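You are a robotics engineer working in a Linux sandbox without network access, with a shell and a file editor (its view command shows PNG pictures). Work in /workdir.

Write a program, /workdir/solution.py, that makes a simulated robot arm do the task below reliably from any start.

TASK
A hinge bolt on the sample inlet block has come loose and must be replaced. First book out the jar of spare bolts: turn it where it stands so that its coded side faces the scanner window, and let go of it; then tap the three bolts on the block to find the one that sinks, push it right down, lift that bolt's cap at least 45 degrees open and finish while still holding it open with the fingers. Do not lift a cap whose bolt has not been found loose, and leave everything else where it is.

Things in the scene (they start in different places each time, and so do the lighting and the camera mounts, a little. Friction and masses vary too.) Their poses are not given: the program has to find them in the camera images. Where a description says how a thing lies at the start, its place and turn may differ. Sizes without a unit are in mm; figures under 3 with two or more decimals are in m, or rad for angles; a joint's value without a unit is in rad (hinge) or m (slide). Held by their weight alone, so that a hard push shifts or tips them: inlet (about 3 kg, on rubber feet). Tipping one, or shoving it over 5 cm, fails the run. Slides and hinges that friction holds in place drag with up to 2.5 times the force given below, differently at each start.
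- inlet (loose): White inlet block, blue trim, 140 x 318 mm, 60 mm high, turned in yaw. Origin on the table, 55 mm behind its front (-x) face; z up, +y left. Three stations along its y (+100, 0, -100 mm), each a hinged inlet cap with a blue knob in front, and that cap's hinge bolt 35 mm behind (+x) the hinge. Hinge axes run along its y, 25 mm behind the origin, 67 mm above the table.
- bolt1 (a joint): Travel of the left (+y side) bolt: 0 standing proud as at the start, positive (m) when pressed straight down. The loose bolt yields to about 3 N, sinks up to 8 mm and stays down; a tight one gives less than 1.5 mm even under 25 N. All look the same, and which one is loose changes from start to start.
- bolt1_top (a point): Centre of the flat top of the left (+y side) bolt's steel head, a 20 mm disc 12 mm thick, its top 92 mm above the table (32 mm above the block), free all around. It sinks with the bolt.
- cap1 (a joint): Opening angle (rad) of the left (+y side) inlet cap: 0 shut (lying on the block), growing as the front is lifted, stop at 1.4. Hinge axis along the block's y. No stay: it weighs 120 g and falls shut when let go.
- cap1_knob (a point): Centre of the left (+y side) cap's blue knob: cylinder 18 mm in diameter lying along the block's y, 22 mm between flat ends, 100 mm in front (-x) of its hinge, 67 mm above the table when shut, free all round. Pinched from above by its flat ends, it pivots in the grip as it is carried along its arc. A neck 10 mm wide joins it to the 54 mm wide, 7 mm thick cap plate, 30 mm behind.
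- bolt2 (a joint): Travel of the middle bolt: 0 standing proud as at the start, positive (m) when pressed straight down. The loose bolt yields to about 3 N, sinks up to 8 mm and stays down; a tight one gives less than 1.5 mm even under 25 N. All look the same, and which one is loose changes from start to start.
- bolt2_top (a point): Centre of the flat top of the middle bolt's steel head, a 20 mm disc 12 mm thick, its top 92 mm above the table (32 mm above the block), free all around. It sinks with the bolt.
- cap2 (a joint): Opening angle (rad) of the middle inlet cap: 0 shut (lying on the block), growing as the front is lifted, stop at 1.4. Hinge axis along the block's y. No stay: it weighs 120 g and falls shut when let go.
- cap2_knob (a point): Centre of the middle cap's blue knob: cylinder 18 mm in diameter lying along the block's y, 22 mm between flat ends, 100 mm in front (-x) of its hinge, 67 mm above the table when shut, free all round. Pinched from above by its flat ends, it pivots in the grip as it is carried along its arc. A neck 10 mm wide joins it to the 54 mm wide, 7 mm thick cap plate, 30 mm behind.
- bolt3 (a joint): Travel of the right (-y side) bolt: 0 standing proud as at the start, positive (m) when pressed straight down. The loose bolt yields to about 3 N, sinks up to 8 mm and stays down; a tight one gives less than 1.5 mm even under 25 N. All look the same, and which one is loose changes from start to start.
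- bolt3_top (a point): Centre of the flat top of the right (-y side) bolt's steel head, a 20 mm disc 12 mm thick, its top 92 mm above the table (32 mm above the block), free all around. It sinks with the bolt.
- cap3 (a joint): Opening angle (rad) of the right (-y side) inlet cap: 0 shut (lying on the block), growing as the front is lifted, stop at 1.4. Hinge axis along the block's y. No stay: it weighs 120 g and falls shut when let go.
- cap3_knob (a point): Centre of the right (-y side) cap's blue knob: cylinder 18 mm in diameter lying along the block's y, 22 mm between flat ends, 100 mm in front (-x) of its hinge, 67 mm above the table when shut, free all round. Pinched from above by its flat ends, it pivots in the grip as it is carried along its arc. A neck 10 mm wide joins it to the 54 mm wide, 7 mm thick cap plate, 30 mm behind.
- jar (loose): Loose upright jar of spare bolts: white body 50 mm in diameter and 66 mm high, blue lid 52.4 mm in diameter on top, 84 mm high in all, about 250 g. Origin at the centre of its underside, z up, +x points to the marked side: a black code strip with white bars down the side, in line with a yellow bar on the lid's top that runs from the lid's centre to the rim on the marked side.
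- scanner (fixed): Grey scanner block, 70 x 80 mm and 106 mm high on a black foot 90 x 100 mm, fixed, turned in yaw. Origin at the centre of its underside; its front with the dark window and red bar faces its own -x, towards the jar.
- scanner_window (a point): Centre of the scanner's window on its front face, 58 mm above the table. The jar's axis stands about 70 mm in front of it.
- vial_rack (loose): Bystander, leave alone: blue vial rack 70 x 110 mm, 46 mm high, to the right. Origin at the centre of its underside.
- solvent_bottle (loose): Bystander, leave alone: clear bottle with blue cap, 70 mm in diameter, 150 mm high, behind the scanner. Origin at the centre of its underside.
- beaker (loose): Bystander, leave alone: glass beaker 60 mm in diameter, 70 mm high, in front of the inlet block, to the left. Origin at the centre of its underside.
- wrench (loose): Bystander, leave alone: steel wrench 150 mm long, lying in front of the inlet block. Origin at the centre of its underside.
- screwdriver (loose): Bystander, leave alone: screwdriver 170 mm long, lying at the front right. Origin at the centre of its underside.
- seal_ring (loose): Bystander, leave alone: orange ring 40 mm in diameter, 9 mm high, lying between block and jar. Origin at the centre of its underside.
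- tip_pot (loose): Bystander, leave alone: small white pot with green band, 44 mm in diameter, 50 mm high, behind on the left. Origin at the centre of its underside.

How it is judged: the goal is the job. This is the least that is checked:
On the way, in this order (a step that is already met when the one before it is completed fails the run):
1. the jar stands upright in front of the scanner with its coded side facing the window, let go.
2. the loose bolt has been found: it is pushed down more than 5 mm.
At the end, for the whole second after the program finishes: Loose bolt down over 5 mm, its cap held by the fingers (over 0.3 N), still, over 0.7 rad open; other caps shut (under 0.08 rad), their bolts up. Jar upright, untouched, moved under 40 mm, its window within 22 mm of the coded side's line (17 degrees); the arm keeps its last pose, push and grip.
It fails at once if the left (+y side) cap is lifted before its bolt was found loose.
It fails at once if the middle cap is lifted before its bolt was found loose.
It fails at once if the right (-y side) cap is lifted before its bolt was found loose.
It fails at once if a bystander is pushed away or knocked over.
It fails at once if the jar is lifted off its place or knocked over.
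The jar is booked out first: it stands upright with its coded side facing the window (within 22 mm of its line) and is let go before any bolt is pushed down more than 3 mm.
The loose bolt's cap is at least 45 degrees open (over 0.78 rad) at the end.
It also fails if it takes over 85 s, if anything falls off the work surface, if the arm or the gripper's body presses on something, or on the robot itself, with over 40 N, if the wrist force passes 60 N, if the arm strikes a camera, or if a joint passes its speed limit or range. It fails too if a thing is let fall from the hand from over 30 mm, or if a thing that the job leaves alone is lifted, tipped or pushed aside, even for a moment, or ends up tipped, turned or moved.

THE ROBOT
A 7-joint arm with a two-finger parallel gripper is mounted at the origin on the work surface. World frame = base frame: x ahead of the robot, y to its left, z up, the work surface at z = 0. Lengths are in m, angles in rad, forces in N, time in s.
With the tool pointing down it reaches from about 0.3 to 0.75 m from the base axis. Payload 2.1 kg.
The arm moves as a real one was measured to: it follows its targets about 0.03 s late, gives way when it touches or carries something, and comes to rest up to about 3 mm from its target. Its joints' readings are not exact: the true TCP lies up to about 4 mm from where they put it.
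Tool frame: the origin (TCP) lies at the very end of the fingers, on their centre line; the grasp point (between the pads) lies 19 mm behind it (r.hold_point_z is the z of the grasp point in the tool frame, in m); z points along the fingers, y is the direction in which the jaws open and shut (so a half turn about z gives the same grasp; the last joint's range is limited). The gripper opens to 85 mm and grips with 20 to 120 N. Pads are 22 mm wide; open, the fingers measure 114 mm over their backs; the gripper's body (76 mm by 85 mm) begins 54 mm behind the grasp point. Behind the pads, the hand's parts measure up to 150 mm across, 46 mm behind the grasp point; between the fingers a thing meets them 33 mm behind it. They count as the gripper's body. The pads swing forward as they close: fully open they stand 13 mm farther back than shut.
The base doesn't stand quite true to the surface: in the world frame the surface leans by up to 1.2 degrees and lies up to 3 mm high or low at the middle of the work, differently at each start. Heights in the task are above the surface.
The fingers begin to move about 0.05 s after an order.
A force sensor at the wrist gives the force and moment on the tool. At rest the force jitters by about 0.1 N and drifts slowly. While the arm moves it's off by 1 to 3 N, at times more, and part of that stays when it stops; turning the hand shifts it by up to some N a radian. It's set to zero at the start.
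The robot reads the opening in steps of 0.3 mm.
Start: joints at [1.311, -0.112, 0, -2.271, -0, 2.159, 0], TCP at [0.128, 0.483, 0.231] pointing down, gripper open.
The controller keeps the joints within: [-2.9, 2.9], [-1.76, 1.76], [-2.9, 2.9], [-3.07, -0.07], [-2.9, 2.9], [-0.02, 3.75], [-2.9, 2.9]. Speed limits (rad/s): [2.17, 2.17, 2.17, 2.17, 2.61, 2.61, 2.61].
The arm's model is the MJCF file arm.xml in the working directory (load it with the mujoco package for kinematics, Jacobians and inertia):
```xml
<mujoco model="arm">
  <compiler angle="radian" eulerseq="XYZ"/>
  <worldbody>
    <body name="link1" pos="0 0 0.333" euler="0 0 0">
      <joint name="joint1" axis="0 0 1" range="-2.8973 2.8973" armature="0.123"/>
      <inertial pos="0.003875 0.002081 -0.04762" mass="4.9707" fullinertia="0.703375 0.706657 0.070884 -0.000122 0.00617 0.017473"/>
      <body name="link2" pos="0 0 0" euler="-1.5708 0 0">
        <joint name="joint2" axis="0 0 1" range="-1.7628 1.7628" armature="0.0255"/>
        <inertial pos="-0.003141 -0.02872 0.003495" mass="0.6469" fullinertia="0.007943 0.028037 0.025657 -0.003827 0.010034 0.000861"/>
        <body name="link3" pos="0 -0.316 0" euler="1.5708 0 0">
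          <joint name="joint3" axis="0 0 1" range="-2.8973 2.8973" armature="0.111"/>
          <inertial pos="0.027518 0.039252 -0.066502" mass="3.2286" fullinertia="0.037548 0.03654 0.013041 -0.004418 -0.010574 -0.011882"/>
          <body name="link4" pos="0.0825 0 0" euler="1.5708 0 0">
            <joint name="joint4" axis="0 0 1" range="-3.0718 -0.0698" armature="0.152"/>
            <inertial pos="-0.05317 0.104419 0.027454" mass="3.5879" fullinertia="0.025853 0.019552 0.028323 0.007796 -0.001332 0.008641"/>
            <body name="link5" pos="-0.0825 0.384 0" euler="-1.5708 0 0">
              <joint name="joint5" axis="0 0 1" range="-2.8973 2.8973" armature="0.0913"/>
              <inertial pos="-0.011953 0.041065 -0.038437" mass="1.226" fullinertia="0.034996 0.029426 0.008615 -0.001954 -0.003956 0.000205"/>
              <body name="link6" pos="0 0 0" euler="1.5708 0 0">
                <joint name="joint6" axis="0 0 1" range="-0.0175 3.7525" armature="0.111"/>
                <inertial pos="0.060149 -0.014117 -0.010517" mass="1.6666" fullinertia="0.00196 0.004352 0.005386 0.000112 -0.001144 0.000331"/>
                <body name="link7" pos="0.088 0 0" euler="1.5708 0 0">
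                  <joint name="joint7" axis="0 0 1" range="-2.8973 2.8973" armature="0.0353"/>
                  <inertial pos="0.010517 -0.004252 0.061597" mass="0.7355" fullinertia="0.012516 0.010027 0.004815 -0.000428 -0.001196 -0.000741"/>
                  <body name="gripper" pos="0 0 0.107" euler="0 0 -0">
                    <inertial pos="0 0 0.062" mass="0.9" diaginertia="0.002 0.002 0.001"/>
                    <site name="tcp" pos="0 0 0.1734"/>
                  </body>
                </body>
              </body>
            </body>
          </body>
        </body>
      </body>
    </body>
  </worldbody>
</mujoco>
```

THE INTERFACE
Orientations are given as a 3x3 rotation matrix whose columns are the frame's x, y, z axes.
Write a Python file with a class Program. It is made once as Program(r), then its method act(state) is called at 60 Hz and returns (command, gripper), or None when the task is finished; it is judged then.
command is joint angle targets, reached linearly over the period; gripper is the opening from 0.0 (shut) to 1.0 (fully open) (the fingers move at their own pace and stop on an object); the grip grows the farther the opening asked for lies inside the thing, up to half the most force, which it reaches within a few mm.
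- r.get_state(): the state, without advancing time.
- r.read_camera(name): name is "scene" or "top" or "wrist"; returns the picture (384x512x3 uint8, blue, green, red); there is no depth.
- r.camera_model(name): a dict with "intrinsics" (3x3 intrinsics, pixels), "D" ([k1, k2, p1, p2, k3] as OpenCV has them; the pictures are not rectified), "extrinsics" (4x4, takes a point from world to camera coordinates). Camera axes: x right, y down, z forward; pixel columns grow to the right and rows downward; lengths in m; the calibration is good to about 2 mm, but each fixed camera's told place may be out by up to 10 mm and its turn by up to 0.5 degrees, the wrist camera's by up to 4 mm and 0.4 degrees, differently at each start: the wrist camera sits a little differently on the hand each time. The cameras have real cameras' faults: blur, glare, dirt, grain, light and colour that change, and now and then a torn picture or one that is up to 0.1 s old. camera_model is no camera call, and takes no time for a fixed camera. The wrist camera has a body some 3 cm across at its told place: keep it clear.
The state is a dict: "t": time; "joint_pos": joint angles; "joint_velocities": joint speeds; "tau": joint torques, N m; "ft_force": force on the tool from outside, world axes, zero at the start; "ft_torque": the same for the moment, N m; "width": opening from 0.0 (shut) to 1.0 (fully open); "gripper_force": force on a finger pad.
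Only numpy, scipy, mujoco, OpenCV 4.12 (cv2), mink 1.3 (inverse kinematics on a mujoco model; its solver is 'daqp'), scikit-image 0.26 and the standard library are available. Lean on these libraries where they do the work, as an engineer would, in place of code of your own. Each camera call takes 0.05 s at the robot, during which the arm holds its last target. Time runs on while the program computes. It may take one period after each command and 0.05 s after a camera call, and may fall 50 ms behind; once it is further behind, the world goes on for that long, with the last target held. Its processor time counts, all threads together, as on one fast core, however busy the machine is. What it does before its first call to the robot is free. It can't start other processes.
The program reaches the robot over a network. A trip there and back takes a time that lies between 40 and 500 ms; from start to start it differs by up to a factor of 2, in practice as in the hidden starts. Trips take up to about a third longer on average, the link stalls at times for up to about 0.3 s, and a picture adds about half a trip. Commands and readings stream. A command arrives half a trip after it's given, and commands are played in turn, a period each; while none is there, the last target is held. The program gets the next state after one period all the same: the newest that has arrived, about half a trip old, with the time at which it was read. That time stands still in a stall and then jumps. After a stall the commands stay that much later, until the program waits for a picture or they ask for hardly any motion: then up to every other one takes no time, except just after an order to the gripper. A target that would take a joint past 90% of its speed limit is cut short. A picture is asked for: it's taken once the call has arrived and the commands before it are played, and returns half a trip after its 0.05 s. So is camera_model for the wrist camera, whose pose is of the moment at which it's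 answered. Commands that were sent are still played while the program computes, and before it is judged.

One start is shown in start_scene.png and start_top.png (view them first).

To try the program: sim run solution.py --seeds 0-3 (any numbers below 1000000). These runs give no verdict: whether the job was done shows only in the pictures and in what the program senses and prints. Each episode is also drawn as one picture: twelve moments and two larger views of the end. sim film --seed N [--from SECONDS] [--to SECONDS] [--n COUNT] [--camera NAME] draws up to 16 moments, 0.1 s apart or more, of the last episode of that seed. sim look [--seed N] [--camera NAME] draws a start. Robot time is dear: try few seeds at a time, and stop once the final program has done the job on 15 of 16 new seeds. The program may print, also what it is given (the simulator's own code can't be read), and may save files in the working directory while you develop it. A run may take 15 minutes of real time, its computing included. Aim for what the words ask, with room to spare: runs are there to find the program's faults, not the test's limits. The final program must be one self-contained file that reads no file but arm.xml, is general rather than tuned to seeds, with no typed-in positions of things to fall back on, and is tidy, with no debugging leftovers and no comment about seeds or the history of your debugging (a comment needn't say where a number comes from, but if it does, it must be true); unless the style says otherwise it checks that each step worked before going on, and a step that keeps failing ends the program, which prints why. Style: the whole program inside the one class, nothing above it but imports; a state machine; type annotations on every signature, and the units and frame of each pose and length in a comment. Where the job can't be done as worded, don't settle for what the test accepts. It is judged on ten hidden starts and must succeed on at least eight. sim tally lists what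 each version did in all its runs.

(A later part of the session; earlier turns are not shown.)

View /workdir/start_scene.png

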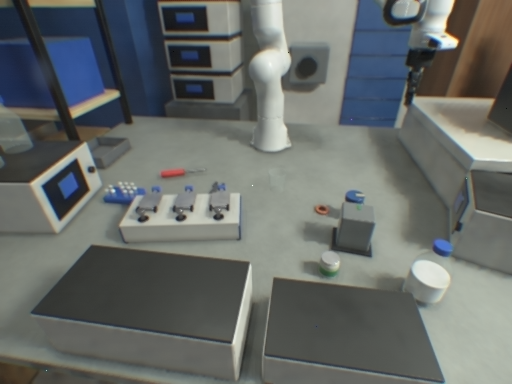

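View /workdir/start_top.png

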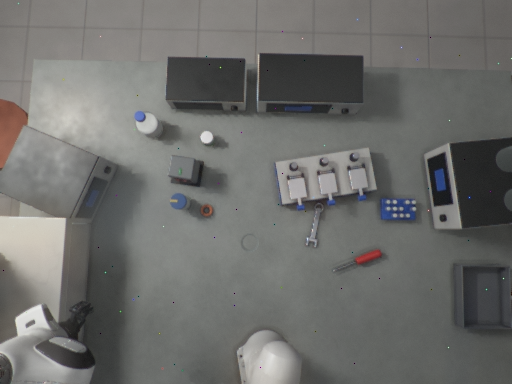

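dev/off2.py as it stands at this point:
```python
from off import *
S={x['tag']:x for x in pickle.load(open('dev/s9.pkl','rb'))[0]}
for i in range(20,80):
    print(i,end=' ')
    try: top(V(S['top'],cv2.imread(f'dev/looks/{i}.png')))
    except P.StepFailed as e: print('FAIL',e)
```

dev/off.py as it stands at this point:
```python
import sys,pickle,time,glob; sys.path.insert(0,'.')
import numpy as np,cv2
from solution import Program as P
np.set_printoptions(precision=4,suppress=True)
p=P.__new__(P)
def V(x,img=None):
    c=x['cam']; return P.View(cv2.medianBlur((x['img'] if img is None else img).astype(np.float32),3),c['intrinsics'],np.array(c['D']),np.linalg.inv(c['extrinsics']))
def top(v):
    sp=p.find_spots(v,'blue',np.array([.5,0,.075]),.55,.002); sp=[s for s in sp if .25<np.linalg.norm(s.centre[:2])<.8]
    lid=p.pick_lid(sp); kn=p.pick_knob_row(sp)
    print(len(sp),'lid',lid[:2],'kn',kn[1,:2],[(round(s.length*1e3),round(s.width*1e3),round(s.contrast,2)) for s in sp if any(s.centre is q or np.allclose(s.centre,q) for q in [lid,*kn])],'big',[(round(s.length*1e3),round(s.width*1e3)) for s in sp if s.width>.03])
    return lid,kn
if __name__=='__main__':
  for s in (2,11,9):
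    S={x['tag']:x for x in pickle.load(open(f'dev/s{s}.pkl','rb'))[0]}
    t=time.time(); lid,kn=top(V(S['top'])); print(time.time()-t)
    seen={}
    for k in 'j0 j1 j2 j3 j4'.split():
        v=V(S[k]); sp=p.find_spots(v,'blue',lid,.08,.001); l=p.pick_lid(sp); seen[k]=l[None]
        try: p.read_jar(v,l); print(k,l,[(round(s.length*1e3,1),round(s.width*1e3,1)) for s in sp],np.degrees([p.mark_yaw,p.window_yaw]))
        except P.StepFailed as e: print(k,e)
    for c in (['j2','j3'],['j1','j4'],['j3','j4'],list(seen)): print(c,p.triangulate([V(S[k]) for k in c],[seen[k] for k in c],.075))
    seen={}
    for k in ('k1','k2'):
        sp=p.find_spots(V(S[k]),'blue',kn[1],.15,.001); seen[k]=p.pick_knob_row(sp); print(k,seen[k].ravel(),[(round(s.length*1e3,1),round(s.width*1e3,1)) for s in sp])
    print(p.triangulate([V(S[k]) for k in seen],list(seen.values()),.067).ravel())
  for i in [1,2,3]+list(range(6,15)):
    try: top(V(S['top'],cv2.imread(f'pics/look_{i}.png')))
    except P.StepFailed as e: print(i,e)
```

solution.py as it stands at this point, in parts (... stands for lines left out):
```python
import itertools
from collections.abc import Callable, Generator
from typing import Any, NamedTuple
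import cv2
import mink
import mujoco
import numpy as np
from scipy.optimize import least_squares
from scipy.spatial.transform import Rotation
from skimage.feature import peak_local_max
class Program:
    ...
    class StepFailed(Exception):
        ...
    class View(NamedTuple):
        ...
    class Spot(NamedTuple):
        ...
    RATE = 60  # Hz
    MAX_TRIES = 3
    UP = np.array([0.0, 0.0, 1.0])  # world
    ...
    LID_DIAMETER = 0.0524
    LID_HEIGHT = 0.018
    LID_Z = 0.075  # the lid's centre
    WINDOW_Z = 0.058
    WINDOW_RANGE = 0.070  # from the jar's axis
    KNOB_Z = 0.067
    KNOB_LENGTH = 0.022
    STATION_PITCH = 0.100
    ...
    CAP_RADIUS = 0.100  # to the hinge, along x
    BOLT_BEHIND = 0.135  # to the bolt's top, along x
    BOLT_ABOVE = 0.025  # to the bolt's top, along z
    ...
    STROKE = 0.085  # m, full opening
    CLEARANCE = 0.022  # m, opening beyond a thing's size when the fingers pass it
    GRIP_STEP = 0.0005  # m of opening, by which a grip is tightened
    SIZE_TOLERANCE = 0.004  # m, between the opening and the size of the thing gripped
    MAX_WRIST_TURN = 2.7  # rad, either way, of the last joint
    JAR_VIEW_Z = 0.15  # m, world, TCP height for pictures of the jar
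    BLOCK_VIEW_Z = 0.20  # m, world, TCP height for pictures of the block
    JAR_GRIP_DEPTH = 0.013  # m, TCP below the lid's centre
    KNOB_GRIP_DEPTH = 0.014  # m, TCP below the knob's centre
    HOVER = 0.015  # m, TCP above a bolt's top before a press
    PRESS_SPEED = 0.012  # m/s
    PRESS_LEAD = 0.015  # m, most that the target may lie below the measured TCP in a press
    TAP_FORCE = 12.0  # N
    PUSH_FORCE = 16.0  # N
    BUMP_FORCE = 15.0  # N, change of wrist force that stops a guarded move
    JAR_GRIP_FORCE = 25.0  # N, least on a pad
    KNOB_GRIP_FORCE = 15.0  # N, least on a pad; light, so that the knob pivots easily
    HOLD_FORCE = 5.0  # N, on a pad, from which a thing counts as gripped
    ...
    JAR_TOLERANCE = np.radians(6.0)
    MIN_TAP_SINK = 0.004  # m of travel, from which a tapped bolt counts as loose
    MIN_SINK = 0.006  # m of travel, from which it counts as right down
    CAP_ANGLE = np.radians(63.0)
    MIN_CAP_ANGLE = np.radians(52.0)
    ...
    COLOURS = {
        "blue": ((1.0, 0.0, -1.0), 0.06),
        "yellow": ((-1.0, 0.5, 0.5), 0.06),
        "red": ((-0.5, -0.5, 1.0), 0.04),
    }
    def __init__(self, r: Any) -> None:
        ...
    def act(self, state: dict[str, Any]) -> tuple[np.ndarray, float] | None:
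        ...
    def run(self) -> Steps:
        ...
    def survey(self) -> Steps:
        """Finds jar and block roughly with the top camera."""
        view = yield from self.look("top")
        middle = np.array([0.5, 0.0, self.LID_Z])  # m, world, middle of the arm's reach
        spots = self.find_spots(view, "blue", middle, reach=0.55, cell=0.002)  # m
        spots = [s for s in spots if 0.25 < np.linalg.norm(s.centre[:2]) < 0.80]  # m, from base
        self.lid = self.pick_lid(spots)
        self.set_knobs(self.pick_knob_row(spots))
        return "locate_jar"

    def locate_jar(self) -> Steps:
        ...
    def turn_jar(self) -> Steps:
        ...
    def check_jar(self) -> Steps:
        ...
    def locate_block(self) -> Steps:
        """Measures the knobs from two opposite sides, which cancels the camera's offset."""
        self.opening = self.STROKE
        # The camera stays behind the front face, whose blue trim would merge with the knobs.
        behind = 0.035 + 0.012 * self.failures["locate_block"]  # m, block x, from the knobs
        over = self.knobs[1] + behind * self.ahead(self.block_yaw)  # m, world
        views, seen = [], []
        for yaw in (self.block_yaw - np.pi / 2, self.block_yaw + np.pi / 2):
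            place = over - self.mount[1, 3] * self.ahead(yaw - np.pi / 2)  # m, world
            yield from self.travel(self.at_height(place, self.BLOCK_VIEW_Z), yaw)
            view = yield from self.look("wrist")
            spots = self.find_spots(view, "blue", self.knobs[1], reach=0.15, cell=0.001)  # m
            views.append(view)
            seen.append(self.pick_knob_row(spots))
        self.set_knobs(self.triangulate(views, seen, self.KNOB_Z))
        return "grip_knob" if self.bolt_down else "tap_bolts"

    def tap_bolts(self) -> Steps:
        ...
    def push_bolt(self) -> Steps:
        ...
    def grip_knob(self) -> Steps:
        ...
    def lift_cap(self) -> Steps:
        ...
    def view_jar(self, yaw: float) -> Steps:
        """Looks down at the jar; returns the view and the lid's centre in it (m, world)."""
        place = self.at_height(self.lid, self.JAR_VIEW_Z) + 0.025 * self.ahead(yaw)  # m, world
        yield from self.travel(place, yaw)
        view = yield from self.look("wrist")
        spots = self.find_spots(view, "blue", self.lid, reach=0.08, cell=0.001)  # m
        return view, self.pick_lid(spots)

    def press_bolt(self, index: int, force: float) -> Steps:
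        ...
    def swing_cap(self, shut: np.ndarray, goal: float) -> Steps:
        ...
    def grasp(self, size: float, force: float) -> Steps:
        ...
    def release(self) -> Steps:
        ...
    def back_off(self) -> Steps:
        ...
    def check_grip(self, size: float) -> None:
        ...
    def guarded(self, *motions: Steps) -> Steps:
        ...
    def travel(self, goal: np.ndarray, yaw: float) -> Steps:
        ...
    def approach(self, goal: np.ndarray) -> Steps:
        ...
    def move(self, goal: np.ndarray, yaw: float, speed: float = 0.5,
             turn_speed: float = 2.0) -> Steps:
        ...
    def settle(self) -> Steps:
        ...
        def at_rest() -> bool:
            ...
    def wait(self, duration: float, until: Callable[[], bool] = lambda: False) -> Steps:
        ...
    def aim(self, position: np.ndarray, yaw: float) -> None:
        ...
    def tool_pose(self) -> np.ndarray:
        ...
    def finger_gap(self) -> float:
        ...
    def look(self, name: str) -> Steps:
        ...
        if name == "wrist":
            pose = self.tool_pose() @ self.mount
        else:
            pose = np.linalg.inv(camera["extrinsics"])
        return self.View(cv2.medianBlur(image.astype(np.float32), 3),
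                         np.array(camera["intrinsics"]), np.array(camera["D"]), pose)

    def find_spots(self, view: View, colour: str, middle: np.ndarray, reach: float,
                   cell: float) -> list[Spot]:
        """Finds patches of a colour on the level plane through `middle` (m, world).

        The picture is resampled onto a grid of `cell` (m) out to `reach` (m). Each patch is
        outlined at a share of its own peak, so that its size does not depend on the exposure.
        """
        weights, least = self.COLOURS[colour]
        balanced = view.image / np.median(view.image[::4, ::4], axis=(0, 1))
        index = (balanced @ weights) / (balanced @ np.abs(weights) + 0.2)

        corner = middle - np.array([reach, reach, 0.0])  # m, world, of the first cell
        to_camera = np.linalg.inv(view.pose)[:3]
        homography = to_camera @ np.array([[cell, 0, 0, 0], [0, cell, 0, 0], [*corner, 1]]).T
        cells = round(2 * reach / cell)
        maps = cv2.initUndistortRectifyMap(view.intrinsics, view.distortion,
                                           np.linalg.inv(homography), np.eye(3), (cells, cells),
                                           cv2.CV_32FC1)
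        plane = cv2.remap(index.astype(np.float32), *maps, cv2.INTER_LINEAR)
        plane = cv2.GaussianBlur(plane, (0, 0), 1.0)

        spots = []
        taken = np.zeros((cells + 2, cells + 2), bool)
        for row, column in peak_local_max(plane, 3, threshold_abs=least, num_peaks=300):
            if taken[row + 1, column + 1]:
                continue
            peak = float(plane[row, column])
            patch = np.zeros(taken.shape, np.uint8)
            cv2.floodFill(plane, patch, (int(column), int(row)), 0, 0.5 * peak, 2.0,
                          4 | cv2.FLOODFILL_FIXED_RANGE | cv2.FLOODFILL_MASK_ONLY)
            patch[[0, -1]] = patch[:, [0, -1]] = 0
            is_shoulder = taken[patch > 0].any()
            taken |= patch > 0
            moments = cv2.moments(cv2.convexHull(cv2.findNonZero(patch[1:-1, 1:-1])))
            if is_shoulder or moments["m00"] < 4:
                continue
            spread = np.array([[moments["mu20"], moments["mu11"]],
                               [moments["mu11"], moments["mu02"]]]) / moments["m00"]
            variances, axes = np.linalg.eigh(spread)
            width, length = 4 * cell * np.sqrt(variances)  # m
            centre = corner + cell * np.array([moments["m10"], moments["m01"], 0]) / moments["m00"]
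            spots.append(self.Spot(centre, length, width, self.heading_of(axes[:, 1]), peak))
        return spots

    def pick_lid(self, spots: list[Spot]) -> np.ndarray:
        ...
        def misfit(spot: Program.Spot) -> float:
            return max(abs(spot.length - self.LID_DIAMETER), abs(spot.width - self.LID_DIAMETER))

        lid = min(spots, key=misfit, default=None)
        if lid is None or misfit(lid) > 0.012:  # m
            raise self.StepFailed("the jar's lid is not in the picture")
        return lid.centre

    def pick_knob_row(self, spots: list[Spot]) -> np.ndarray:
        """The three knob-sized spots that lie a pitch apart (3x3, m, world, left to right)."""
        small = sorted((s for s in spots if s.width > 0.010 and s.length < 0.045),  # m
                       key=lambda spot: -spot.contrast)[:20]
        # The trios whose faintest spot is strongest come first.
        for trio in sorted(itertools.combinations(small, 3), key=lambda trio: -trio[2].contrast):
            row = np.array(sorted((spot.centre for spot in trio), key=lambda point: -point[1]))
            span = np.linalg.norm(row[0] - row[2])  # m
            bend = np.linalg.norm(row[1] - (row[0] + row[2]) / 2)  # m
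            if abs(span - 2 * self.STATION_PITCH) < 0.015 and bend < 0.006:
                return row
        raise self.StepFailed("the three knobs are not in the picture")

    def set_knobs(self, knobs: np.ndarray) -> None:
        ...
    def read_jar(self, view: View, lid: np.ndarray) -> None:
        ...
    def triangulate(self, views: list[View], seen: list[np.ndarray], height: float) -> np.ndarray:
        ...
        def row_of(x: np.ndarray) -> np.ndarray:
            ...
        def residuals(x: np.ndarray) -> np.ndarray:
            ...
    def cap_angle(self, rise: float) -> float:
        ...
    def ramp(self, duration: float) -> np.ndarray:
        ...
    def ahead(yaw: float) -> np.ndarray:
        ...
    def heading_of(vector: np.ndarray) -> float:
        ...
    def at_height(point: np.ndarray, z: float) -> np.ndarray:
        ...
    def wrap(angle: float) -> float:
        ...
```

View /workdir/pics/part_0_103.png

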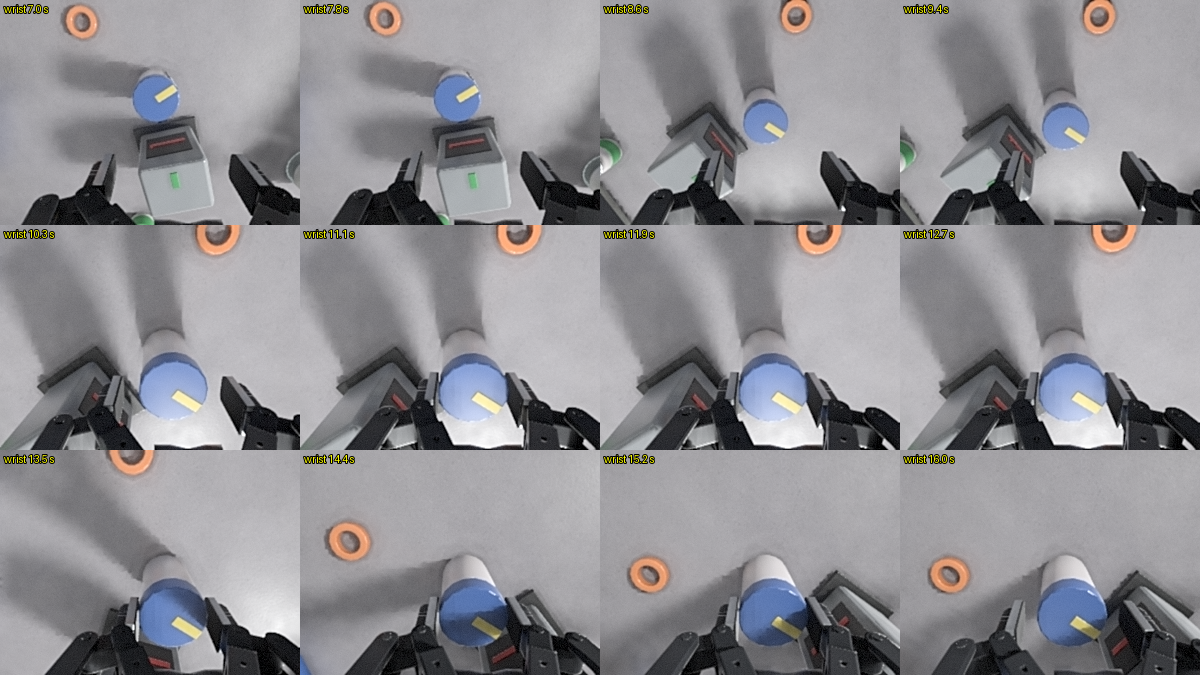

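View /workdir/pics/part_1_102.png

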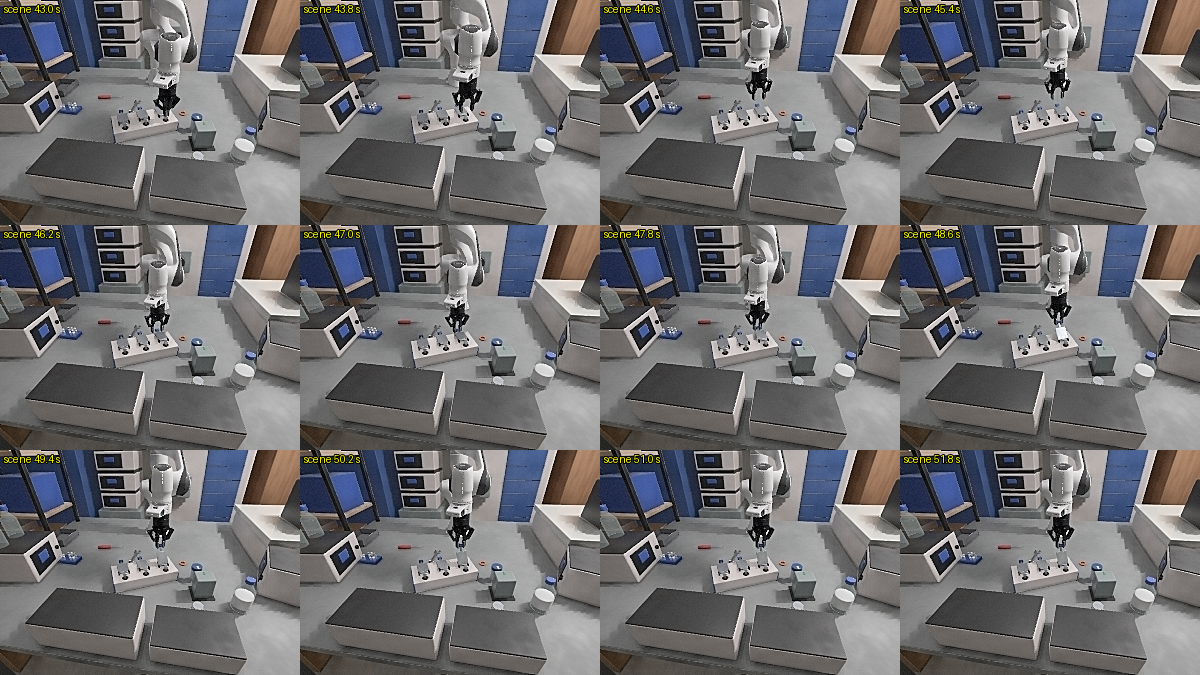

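```bash
cd /workdir; sim run solution.py --seeds 104-109
```

```text
seed 104: ran (10.13 s)
  peaks (forces smoothed over 0.04 s; joint_speed as a share of its limit): {'wrist_N': 2.12, 'joint_speed': 0.42}
  printed:
    locate_jar failed: the jar's lid is not in the picture
    locate_jar failed: the jar's lid is not in the picture
    locate_jar failed: the jar's lid is not in the picture
    giving up: locate_jar failed 3 times
seed 105: ran (53.96 s)
  peaks (forces smoothed over 0.04 s; joint_speed as a share of its limit): {'wrist_N': 22.59, 'joint_speed': 0.77}
  printed:
    jar booked out, its code 2.9 deg off the window
    bolt 2 is loose and 7.6 mm down
    holding cap 2 open at 61 deg
seed 106: ran (49.99 s)
  peaks (forces smoothed over 0.04 s; joint_speed as a share of its limit): {'wrist_N': 19.99, 'joint_speed': 0.84}
  printed:
    jar booked out, its code 1.3 deg off the window
    bolt 2 is loose and 7.6 mm down
    holding cap 2 open at 62 deg
seed 107: ran (52.71 s)
  peaks (forces smoothed over 0.04 s; joint_speed as a share of its limit): {'wrist_N': 20.88, 'joint_speed': 0.79}
  printed:
    jar booked out, its code 0.5 deg off the window
    bolt 1 is loose and 7.5 mm down
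    holding cap 1 open at 61 deg
seed 108: ran (53.42 s)
  peaks (forces smoothed over 0.04 s; joint_speed as a share of its limit): {'wrist_N': 21.78, 'joint_speed': 0.82}
  printed:
    jar booked out, its code 5.0 deg off the window
    bolt 1 is loose and 7.5 mm down
    holding cap 1 open at 62 deg
seed 109: ran (51.44 s)
  peaks (forces smoothed over 0.04 s; joint_speed as a share of its limit): {'wrist_N': 25.43, 'joint_speed': 0.77}
  printed:
    jar booked out, its code 1.2 deg off the window
    bolt 3 is loose and 7.6 mm down
    holding cap 3 open at 61 deg
seed 104 drawn, picture: /workdir/pics/film_18_104.png
seed 105 drawn, picture: /workdir/pics/film_18_105.png
seed 106 drawn, picture: /workdir/pics/film_18_106.png
seed 107 drawn, picture: /workdir/pics/film_18_107.png
seed 108 drawn, picture: /workdir/pics/film_18_108.png
seed 109 drawn, picture: /workdir/pics/film_18_109.png
6 run
```

View /workdir/pics/film_18_104.png

```bash
cd /workdir; cat solution.py dev/wrap.txt > dev/t.py; sim run dev/t.py --seeds 104
```

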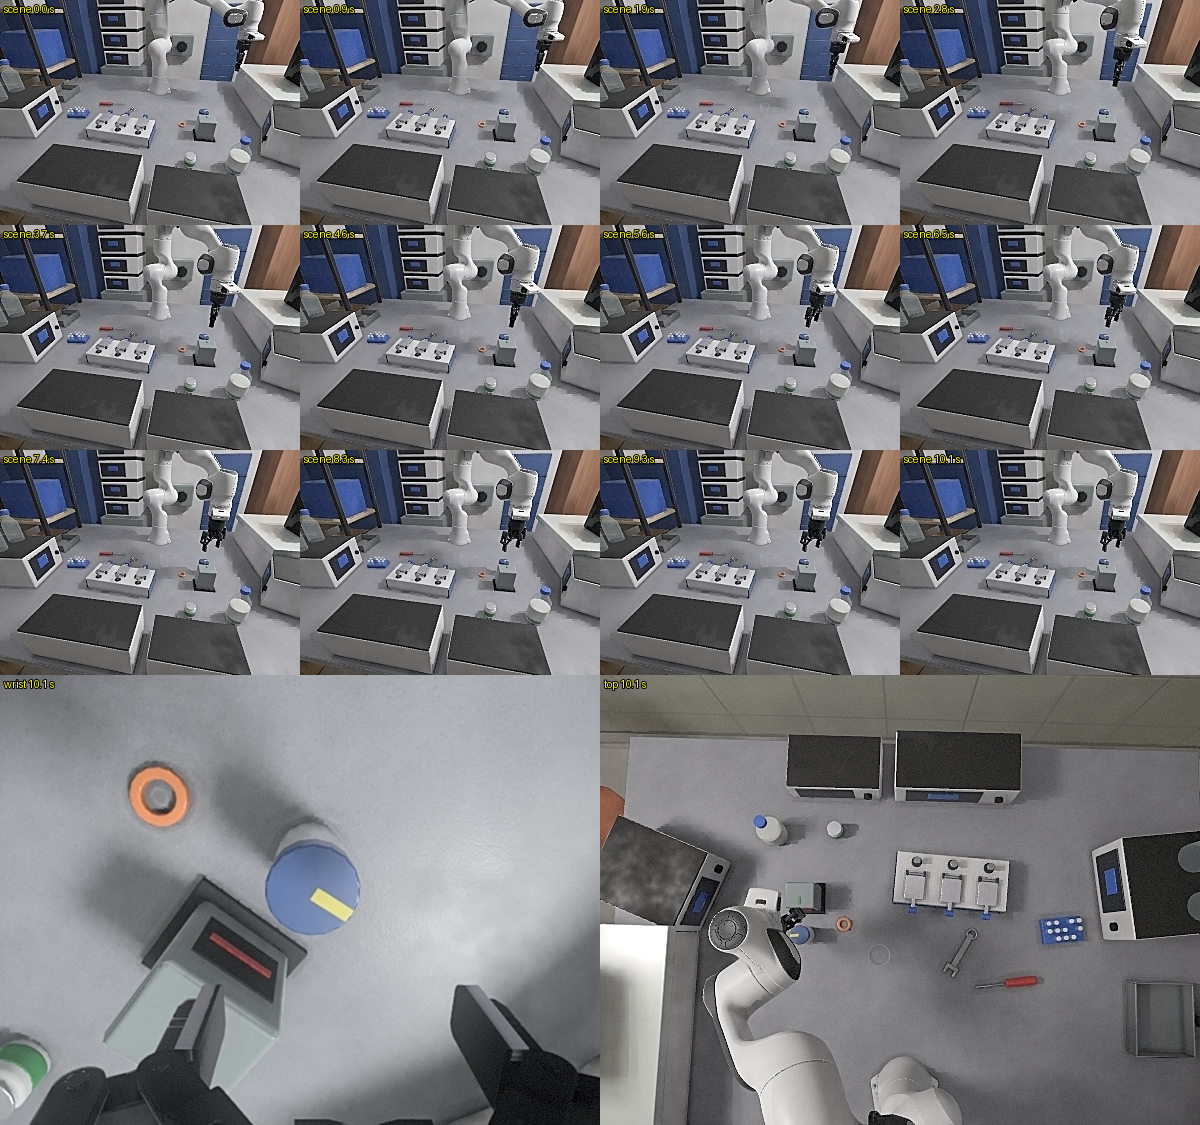

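```text
seed 104: ran (10.34 s)
  peaks (forces smoothed over 0.04 s; joint_speed as a share of its limit): {'wrist_N': 2.12, 'joint_speed': 0.42}
  printed:
    [0.1] survey
    [1.1] locate_jar
    locate_jar failed: the jar's lid is not in the picture
    [4.8] locate_jar
    locate_jar failed: the jar's lid is not in the picture
    [6.7] locate_jar
    locate_jar failed: the jar's lid is not in the picture
    giving up: locate_jar failed 3 times
    dev/l_14319.pkl [ 0.4631 -0.1029  0.075 ] -3.0757907506288493
seed 104 drawn, picture: /workdir/pics/film_19_104.png
1 run
```

```bash
cd /workdir; cat > dev/v.py <<'E'
from off import *
L,W=pickle.load(open('dev/l_14319.pkl','rb'))
O=[]
for n,im,K,D,T in W[1:4]:
    f=im.astype(np.float32); b=f/np.median(f,axis=(0,1)); i=(b[...,0]-b[...,2])/(b[...,0]+b[...,2]+.2)
    O.append(np.vstack([im,cv2.applyColorMap(np.clip(i*400+60,0,255).astype(np.uint8),cv2.COLORMAP_TURBO)])); print(np.round(i[130:230:5,265],2), im[130:230:15,265].tolist())
cv2.imwrite('m.png',np.hstack(O))
E
python dev/v.py
```

View /workdir/m.png

```text
[ 0.01  0.13  0.21  0.2   0.19  0.17  0.16  0.15  0.15  0.08 -0.25 -0.28
 -0.28 -0.25 -0.17  0.01  0.09  0.03 -0.01 -0.01] [[110, 104, 104], [130, 95, 80], [135, 103, 91], [126, 110, 101], [122, 206, 217], [138, 135, 130], [157, 154, 154]]
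[-0.01  0.01  0.13  0.2   0.19  0.18  0.17  0.17  0.16  0.16 -0.02 -0.28
 -0.29 -0.12  0.14  0.16  0.16  0.15  0.03 -0.01] [[110, 107, 107], [124, 90, 76], [131, 99, 86], [135, 104, 91], [116, 201, 211], [149, 114, 100], [146, 135, 132]]
[-0.01 -0.01  0.04  0.15  0.17  0.17  0.16  0.17  0.17  0.18  0.17 -0.06
 -0.26  0.02  0.21  0.21  0.21  0.21  0.19  0.01] [[109, 107, 107], [94, 72, 63], [108, 82, 71], [123, 92, 79], [113, 186, 195], [135, 96, 80], [131, 95, 81]]
```

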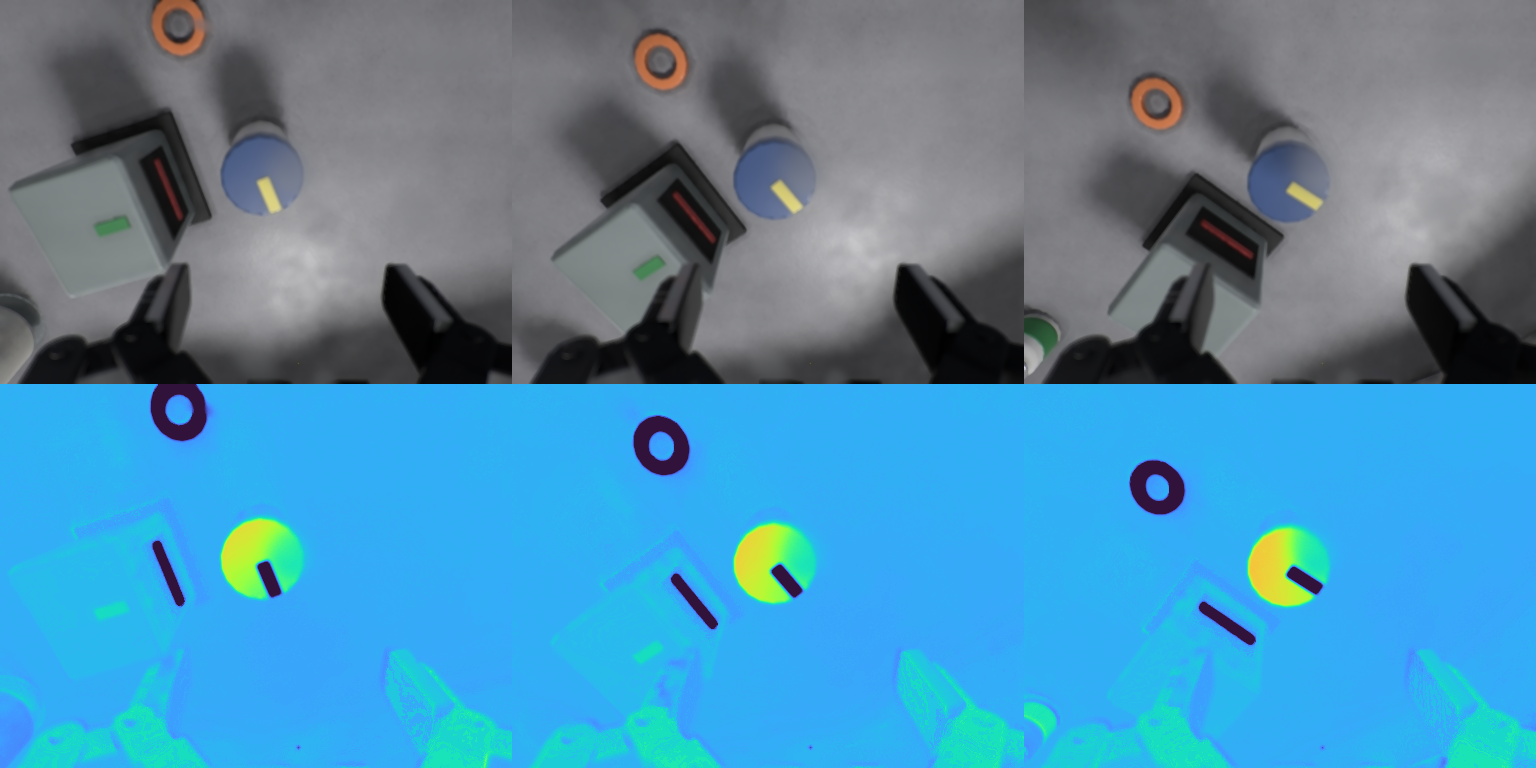

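```bash
cd /workdir; python - <<'E'
s=open('solution.py').read()
def R(a,b):
    global s
    assert s.count(a)==1,a
    s=s.replace(a,b)
a=s.index("    def find_spots"); b=s.index("        spots = []\n")
s=s[:a]+'''    def colour_map(self, view: View, colour: str, middle: np.ndarray, reach: float,
                   cell: float) -> tuple[np.ndarray, np.ndarray]:
        """Resamples a colour index onto the level plane through `middle` (m, world).

        The grid has cells of `cell` (m) out to `reach` (m), columns along world x and rows along
        world y. Returns it with the position of its first cell (m, world).
        """
        weights = self.COLOURS[colour][0]
        balanced = view.image / np.median(view.image[::4, ::4], axis=(0, 1))
        index = (balanced @ weights) / (balanced @ np.abs(weights) + 0.2)

        corner = middle - np.array([reach, reach, 0.0])  # m, world
        to_camera = np.linalg.inv(view.pose)[:3]
        homography = to_camera @ np.array([[cell, 0, 0, 0], [0, cell, 0, 0], [*corner, 1]]).T
        cells = round(2 * reach / cell)
        maps = cv2.initUndistortRectifyMap(view.intrinsics, view.distortion,
                                           np.linalg.inv(homography), np.eye(3), (cells, cells),
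                                           cv2.CV_32FC1)
        plane = cv2.remap(index.astype(np.float32), *maps, cv2.INTER_LINEAR)
        return cv2.GaussianBlur(plane, (0, 0), 1.0), corner

    def find_spots(self, view: View, colour: str, middle: np.ndarray, reach: float,
                   cell: float, cut: float = 0.5) -> list[Spot]:
        """Finds patches of a colour in its colour_map (`middle`: m, world; `reach`, `cell`: m).

        Each patch is outlined at the share `cut` of its own peak, so that its size does not
        depend on the exposure.
        """
        plane, corner = self.colour_map(view, colour, middle, reach, cell)  # corner: m, world
        streak = round(0.004 / cell) | 1  # cells, width of highlight that is bridged
        plane = cv2.morphologyEx(plane, cv2.MORPH_CLOSE, np.ones((streak, streak), np.uint8))
        least = self.COLOURS[colour][1]
'''+s[b:]
R("np.zeros((cells + 2, cells + 2), bool)","np.zeros(np.add(plane.shape, 2), bool)")
R("0, 0.5 * peak, 2.0,","0, (1 - cut) * peak, 2.0,")
R('''    def pick_knob_row(''','''    def find_lid_rim(self, view: View) -> np.ndarray:
        """The lid's centre (m, world) by the edge of its rim, which glare may partly wash out."""
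        cell = 0.0005  # m
        plane, corner = self.colour_map(view, "blue", self.lid, reach=0.075, cell=cell)  # m
        offsets = cell * np.arange(-66, 67)  # m, from the filter's centre
        inside = self.LID_DIAMETER / 2 - np.hypot(*np.meshgrid(offsets, offsets))  # m
        ring = inside * np.exp(-0.5 * (inside / 0.0015) ** 2)
        ring = np.where(ring > 0, ring / ring[ring > 0].sum(), -ring / ring[ring < 0].sum())
        # Clipping gives the pale and the deep parts of the rim a similar weight.
        edge = cv2.filter2D(np.clip(plane / 0.15, 0.0, 1.0), -1, ring)
        _, strength, _, (column, row) = cv2.minMaxLoc(edge)
        if strength < 0.25:
            raise self.StepFailed("the lid's rim is not in the picture")
        return corner + cell * np.array([column, row, 0.0])

    def pick_knob_row(''')
R('''        place = self.at_height(self.lid, self.JAR_VIEW_Z) + 0.025 * self.ahead(yaw)  # m, world
''','''        # m, along tool x from the jar's axis; each retry looks at the lid from a new angle
        past = 0.025 - 0.03 * min(self.failures["locate_jar"] + self.failures["check_jar"], 2)
        place = self.at_height(self.lid, self.JAR_VIEW_Z) + past * self.ahead(yaw)  # m, world
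''')
R('''        spots = self.find_spots(view, "blue", self.lid, reach=0.08, cell=0.001)  # m
        return view, self.pick_lid(spots)''','''        return view, self.find_lid_rim(view)''')
R('''        spots = self.find_spots(view, "blue", middle, reach=0.55, cell=0.002)  # m
''','''        cut = 0.5 - 0.12 * self.failures["survey"]  # a lower cut takes in parts paled by glare
        spots = self.find_spots(view, "blue", middle, reach=0.55, cell=0.002, cut=cut)  # m
''')
R('''        behind = 0.035 + 0.012 * self.failures["locate_block"]  # m, block x, from the knobs
''','''        behind = 0.035 + 0.012 * self.failures["locate_block"]  # m, block x, from the knobs
        cut = 0.45 - 0.1 * self.failures["locate_block"]  # as in survey
''')
R("reach=0.15, cell=0.001)  # m","reach=0.15, cell=0.001, cut=cut)")
R('''            spots = self.find_spots(view, "blue", self.knobs[1], reach=0.15, cell=0.001, cut=cut)''','''            spots = self.find_spots(view, "blue", self.knobs[1],
                                    reach=0.15, cell=0.001, cut=cut)  # m''')
open('solution.py','w').write(s)
E
cat > dev/off3.py <<'E'
from off import *
import solution
mm=cv2.minMaxLoc
def spy(e):
    r=mm(e); print('   str %.2f'%r[1],end=' '); return r
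solution.cv2.minMaxLoc=spy
for s in (2,11,9):
    S={x['tag']:x for x in pickle.load(open(f'dev/s{s}.pkl','rb'))[0]}
    p.lid,kn=top(V(S['top']))
    for k in 'j0 j1 j2 j3 j4'.split():
        v=V(S[k]); l=p.find_lid_rim(v); l0=p.pick_lid(p.find_spots(v,'blue',p.lid,.08,.001)); p.read_jar(v,l); print(k,(l-l0)*1e3,np.degrees([p.mark_yaw,p.window_yaw]))
    for cut in (.45,.35,.25):
      seen=[p.pick_knob_row(p.find_spots(V(S[k]),'blue',kn[1],.15,.001,cut)) for k in ('k1','k2')]
      print(cut,p.triangulate([V(S[k]) for k in ('k1','k2')],seen,.067).ravel())
L,W=pickle.load(open('dev/l_14319.pkl','rb'))
mk=lambda w:P.View(w[1].astype(np.float32),*w[2:])
p.lid,_=top(mk(W[0])); O=[]
for w in W[1:4]:
    v=mk(w); l=p.find_lid_rim(v); p.read_jar(v,l); print(l,np.degrees([p.mark_yaw,p.window_yaw]))
    a=np.linspace(0,6.28,24); E=np.linalg.inv(v.pose); im=w[1].copy()
    for u in cv2.projectPoints(l+.0262*np.c_[np.cos(a),np.sin(a),0*a],cv2.Rodrigues(E[:3,:3])[0],E[:3,3],v.intrinsics,v.distortion)[0][:,0]: im[round(u[1]),round(u[0])]=(0,0,255)
    O.append(cv2.resize(im[110:250,190:340],None,fx=3,fy=3))
cv2.imwrite('m.png',np.hstack(O))
p.lid=p.lid+[-.08,0,0]
try: p.find_lid_rim(v)
except P.StepFailed as e: print(e)
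E
python dev/off3.py; python dev/off2.py > dev/o.txt; grep -c FAIL dev/o.txt; sed -n '11p;20p;31p;46p;50p' dev/o.txt;  awk 'length>100' solution.py
```

View /workdir/m.png

```text
27 lid [0.3969 0.2799] kn [ 0.495 -0.132] [(26, 18, 0.4), (25, 21, 0.4), (22, 18, 0.39), (52, 47, 0.3)] big [(119, 71), (52, 47)]
   str 0.42 j0 [-5.4713  0.1036  0.    ] [ 47.7124 -15.0782]
   str 0.47 j1 [-3.1289 -0.3837  0.    ] [ 48.1549 -14.9897]
   str 0.51 j2 [ 1.5874 -0.1407  0.    ] [ 48.7059 -16.4416]
   str 0.54 j3 [-0.153   0.4536  0.    ] [ 49.4059 -17.046 ]
   str 0.49 j4 [ 0.0685 -1.5784  0.    ] [ 49.3608 -13.9984]
0.45 [ 0.4685 -0.0354  0.0682  0.4886 -0.1334  0.0669  0.5087 -0.2313  0.0655]
0.35 [ 0.4683 -0.0355  0.0679  0.4886 -0.1334  0.0667  0.5088 -0.2313  0.0656]
0.25 [ 0.4684 -0.0354  0.0678  0.4886 -0.1333  0.0666  0.5087 -0.2313  0.0655]
11 lid [0.3867 0.3617] kn [ 0.4226 -0.1708] [(24, 17, 0.3), (26, 17, 0.3), (20, 15, 0.3), (50, 47, 0.21)] big [(117, 73), (50, 47), (89, 70)]
   str 0.43 j0 [-5.5232  0.1213  0.    ] [88.8504 -8.0747]
   str 0.50 j1 [2.2413 0.1353 0.    ] [89.2715 -8.5164]
   str 0.53 j2 [1.5191 0.3233 0.    ] [88.4307 -8.7023]
   str 0.75 j3 [-0.0632  0.1985  0.    ] [89.1256 -9.7503]
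   str 0.62 j4 [0.2472 0.103  0.    ] [89.9001 -6.1198]
0.45 [ 0.4517 -0.0749  0.0661  0.4309 -0.1727  0.0667  0.41   -0.2705  0.0673]
0.35 [ 0.4519 -0.0749  0.0661  0.4309 -0.1726  0.0665  0.4099 -0.2704  0.0669]
0.25 [ 0.4517 -0.0749  0.066   0.4308 -0.1727  0.0664  0.4099 -0.2704  0.0668]
19 lid [0.459  0.2846] kn [ 0.5406 -0.1049] [(23, 15, 0.33), (24, 17, 0.32), (50, 46, 0.32), (27, 19, 0.31)] big [(119, 73), (50, 46), (46, 34)]
   str 0.41 j0 [ 3.0601 -0.2461  0.    ] [82.4056 28.7157]
   str 0.52 j1 [ 1.4379 -0.152   0.    ] [82.5047 27.3675]
   str 0.51 j2 [ 1.4095 -0.3093  0.    ] [82.2886 27.0318]
   str 0.55 j3 [ 0.4894 -0.7009  0.    ] [82.97   27.9005]
   str 0.46 j4 [-0.6195  2.8287  0.    ] [82.5803 25.0969]
0.45 [ 0.5423 -0.0114  0.0705  0.5308 -0.1107  0.0705  0.5193 -0.21    0.0705]
0.35 [ 0.5422 -0.0113  0.0697  0.5308 -0.1106  0.0702  0.5194 -0.2099  0.0706]
0.25 [ 0.5423 -0.0113  0.0698  0.5308 -0.1107  0.0703  0.5194 -0.21    0.0707]
14 lid [0.3914 0.2957] kn [ 0.4631 -0.1029] [(23, 16, 0.41), (23, 15, 0.41), (20, 16, 0.4), (52, 48, 0.23)] big [(79, 35), (117, 71), (52, 48)]
   str 0.48 [0.4029 0.2967 0.075 ] [97.3    -0.8303]
   str 0.46 [0.4049 0.2967 0.075 ] [96.687  -1.9686]
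   str 0.44 [0.4069 0.2962 0.075 ] [96.323 -2.276]
   str 0.12 the lid's rim is not in the picture
0
30 10 lid [0.5093 0.2918] kn [ 0.5113 -0.1568] [(40, 18, 0.39), (26, 18, 0.37), (23, 21, 0.36), (50, 49, 0.31)] big [(122, 75), (50, 49)]
39 10 lid [0.53   0.3736] kn [ 0.5255 -0.1184] [(24, 18, 0.38), (23, 19, 0.26), (53, 49, 0.21), (23, 20, 0.19)] big [(80, 32), (119, 73), (53, 49), (76, 41)]
50 14 lid [0.401  0.3751] kn [0.4871 0.0196] [(25, 17, 0.38), (26, 17, 0.38), (23, 18, 0.36), (52, 50, 0.31)] big [(122, 76), (52, 50), (51, 39)]
65 61 lid [0.5786 0.2971] kn [ 0.5497 -0.0225] [(20, 14, 0.43), (22, 17, 0.41), (23, 19, 0.34), (49, 46, 0.33)] big [(76, 47), (49, 46), (64, 35)]
69 59 lid [0.4025 0.4121] kn [ 0.5464 -0.1382] [(23, 20, 0.41), (25, 20, 0.4), (53, 48, 0.4), (25, 17, 0.39)] big [(122, 73), (53, 48), (52, 32), (50, 32)]
```

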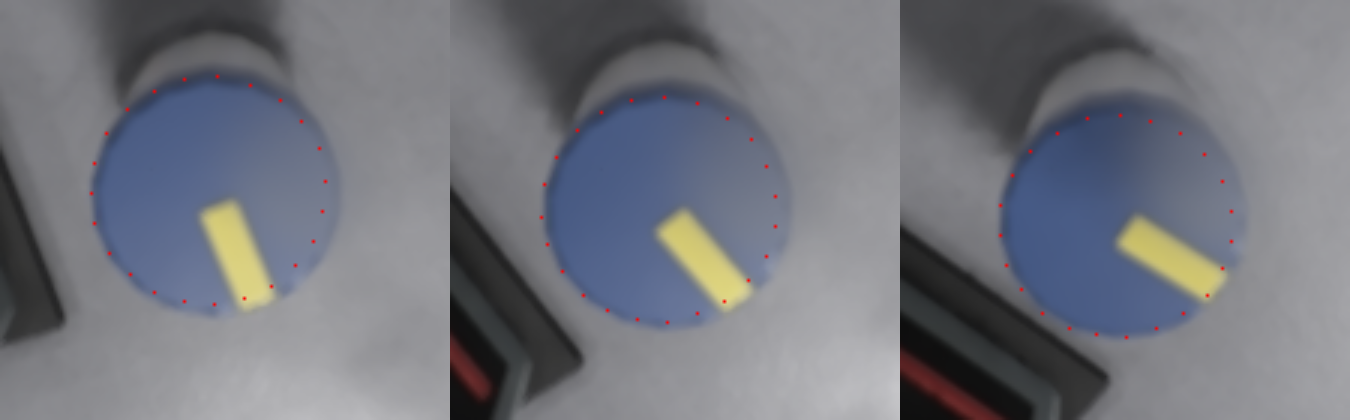

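```bash
cd /workdir; python - <<'E'
s=open('solution.py').read()
a=s.index("    def find_lid_rim"); b=s.index("    def pick_knob_row")
s=s[:a]+'''    def find_lid_rim(self, view: View) -> np.ndarray:
        """The lid's centre (m, world) by the edge of its outline, which glare may partly pale."""
        cell = 0.0005  # m
        plane, corner = self.colour_map(view, "blue", self.lid, reach=0.075, cell=cell)  # m
        # Clipping gives the pale and the deep parts of the rim a similar weight.
        plane = np.clip(plane / 0.15, 0.0, 1.0)

        # The outline is the union of the lid's level slices as the camera casts them on the plane.
        sight = self.lid - view.pose[:3, 3]  # m, world
        x, y = np.meshgrid(*[cell * np.arange(-84, 85)] * 2)  # m, world axes, from the centre
        inside = np.full(x.shape, -np.inf)  # m, depth inside the outline
        for rise in np.linspace(-0.5, 0.5, 5) * self.LID_HEIGHT:  # m, above the centre
            scale = sight[2] / (sight[2] + rise)
            shift = (scale - 1) * sight[:2]  # m, world
            depth = scale * self.LID_DIAMETER / 2 - np.hypot(x - shift[0], y - shift[1])  # m
            inside = np.maximum(inside, depth)

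        matches = []
        for growth in np.linspace(-0.002, 0.003, 11):  # m, for blur and the uncertain height
            ring = (inside + growth) * np.exp(-0.5 * ((inside + growth) / 0.0012) ** 2)
            ring /= np.where(ring > 0, ring[ring > 0].sum(), -ring[ring < 0].sum())
            _, strength, _, place = cv2.minMaxLoc(cv2.filter2D(plane, -1, ring))
            matches.append((strength, place))
        strength, (column, row) = max(matches)
        if strength < 0.25:
            raise self.StepFailed("the lid's rim is not in the picture")
        return corner + cell * np.array([column, row, 0.0])

'''+s[b:]
open('solution.py','w').write(s)
E
sed -i "s/print('   str %.2f'%r\[1\],end=' ')/print('%.2f'%r[1],end=' ')/" dev/off3.py; time python dev/off3.py
```

View /workdir/m.png

```text
27 lid [0.3969 0.2799] kn [ 0.495 -0.132] [(26, 18, 0.4), (25, 21, 0.4), (22, 18, 0.39), (52, 47, 0.3)] big [(119, 71), (52, 47)]
0.41 0.49 0.58 0.61 0.60 0.55 0.47 0.40 0.35 0.32 0.29 j0 [-1.9713 -0.3964  0.    ] [ 47.7124 -15.3537]
0.45 0.53 0.62 0.67 0.67 0.61 0.51 0.41 0.35 0.32 0.29 j1 [-1.6289  0.1163  0.    ] [ 48.1549 -15.6533]
0.50 0.57 0.64 0.66 0.64 0.57 0.47 0.38 0.35 0.33 0.30 j2 [-1.4126 -0.1407  0.    ] [ 48.7059 -15.7681]
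0.46 0.49 0.51 0.52 0.49 0.43 0.37 0.34 0.32 0.30 0.28 j3 [ 0.847  -0.5464  0.    ] [ 49.4059 -16.5338]
0.42 0.50 0.60 0.65 0.66 0.61 0.54 0.45 0.39 0.34 0.30 j4 [-0.9315  1.4216  0.    ] [ 49.3608 -16.0799]
0.45 [ 0.4685 -0.0354  0.0682  0.4886 -0.1334  0.0669  0.5087 -0.2313  0.0655]
0.35 [ 0.4683 -0.0355  0.0679  0.4886 -0.1334  0.0667  0.5088 -0.2313  0.0656]
0.25 [ 0.4684 -0.0354  0.0678  0.4886 -0.1333  0.0666  0.5087 -0.2313  0.0655]
11 lid [0.3867 0.3617] kn [ 0.4226 -0.1708] [(24, 17, 0.3), (26, 17, 0.3), (20, 15, 0.3), (50, 47, 0.21)] big [(117, 73), (50, 47), (89, 70)]
0.41 0.52 0.62 0.66 0.64 0.57 0.47 0.40 0.35 0.32 0.29 j0 [-1.5232  0.1213  0.    ] [88.8504 -8.5609]
0.50 0.59 0.66 0.68 0.64 0.55 0.46 0.39 0.35 0.32 0.30 j1 [-2.2587  0.1353  0.    ] [89.2715 -8.0306]
0.54 0.62 0.67 0.67 0.62 0.53 0.43 0.37 0.34 0.32 0.30 j2 [-1.9809 -0.1767  0.    ] [88.4307 -7.869 ]
0.65 0.68 0.63 0.53 0.43 0.39 0.35 0.32 0.30 0.27 0.25 j3 [ 0.4368 -1.3015  0.    ] [89.1256 -8.4069]
0.53 0.64 0.71 0.72 0.66 0.56 0.47 0.40 0.36 0.32 0.30 j4 [-0.7528  2.103   0.    ] [89.9001 -7.734 ]
0.45 [ 0.4517 -0.0749  0.0661  0.4309 -0.1727  0.0667  0.41   -0.2705  0.0673]
0.35 [ 0.4519 -0.0749  0.0661  0.4309 -0.1726  0.0665  0.4099 -0.2704  0.0669]
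0.25 [ 0.4517 -0.0749  0.066   0.4308 -0.1727  0.0664  0.4099 -0.2704  0.0668]
19 lid [0.459  0.2846] kn [ 0.5406 -0.1049] [(23, 15, 0.33), (24, 17, 0.32), (50, 46, 0.32), (27, 19, 0.31)] big [(119, 73), (50, 46), (46, 34)]
0.45 0.51 0.55 0.57 0.55 0.50 0.44 0.38 0.34 0.30 0.27 j0 [-2.9399  0.2539  0.    ] [82.4056 26.0145]
0.51 0.57 0.61 0.62 0.60 0.54 0.46 0.39 0.34 0.31 0.29 j1 [-2.5621  0.348   0.    ] [82.5047 25.5751]
0.52 0.58 0.64 0.66 0.64 0.57 0.49 0.42 0.37 0.34 0.31 j2 [-2.0905  0.1907  0.    ] [82.2886 25.463 ]
0.51 0.58 0.63 0.65 0.62 0.54 0.44 0.40 0.37 0.34 0.32 j3 [ 0.4894 -1.7009  0.    ] [82.97   28.5813]
0.42 0.48 0.57 0.67 0.73 0.71 0.65 0.55 0.46 0.39 0.34 j4 [-0.6195  1.3287  0.    ] [82.5803 26.0915]
0.45 [ 0.5423 -0.0114  0.0705  0.5308 -0.1107  0.0705  0.5193 -0.21    0.0705]
0.35 [ 0.5422 -0.0113  0.0697  0.5308 -0.1106  0.0702  0.5194 -0.2099  0.0706]
0.25 [ 0.5423 -0.0113  0.0698  0.5308 -0.1107  0.0703  0.5194 -0.21    0.0707]
14 lid [0.3914 0.2957] kn [ 0.4631 -0.1029] [(23, 16, 0.41), (23, 15, 0.41), (20, 16, 0.4), (52, 48, 0.23)] big [(79, 35), (117, 71), (52, 48)]
0.43 0.46 0.51 0.56 0.58 0.56 0.50 0.43 0.38 0.35 0.33 [0.4019 0.2967 0.075 ] [97.3    -0.8182]
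0.44 0.49 0.53 0.57 0.58 0.56 0.51 0.44 0.37 0.34 0.31 [0.4029 0.2962 0.075 ] [96.687  -1.3048]
0.43 0.47 0.52 0.56 0.57 0.57 0.52 0.46 0.39 0.34 0.31 [0.4044 0.2952 0.075 ] [96.323  -0.7555]
0.11 0.11 0.10 0.10 0.10 0.10 0.10 0.09 0.09 0.09 0.09 the lid's rim is not in the picture

real	0m2.081s
user	0m2.546s
sys	0m0.189s
```

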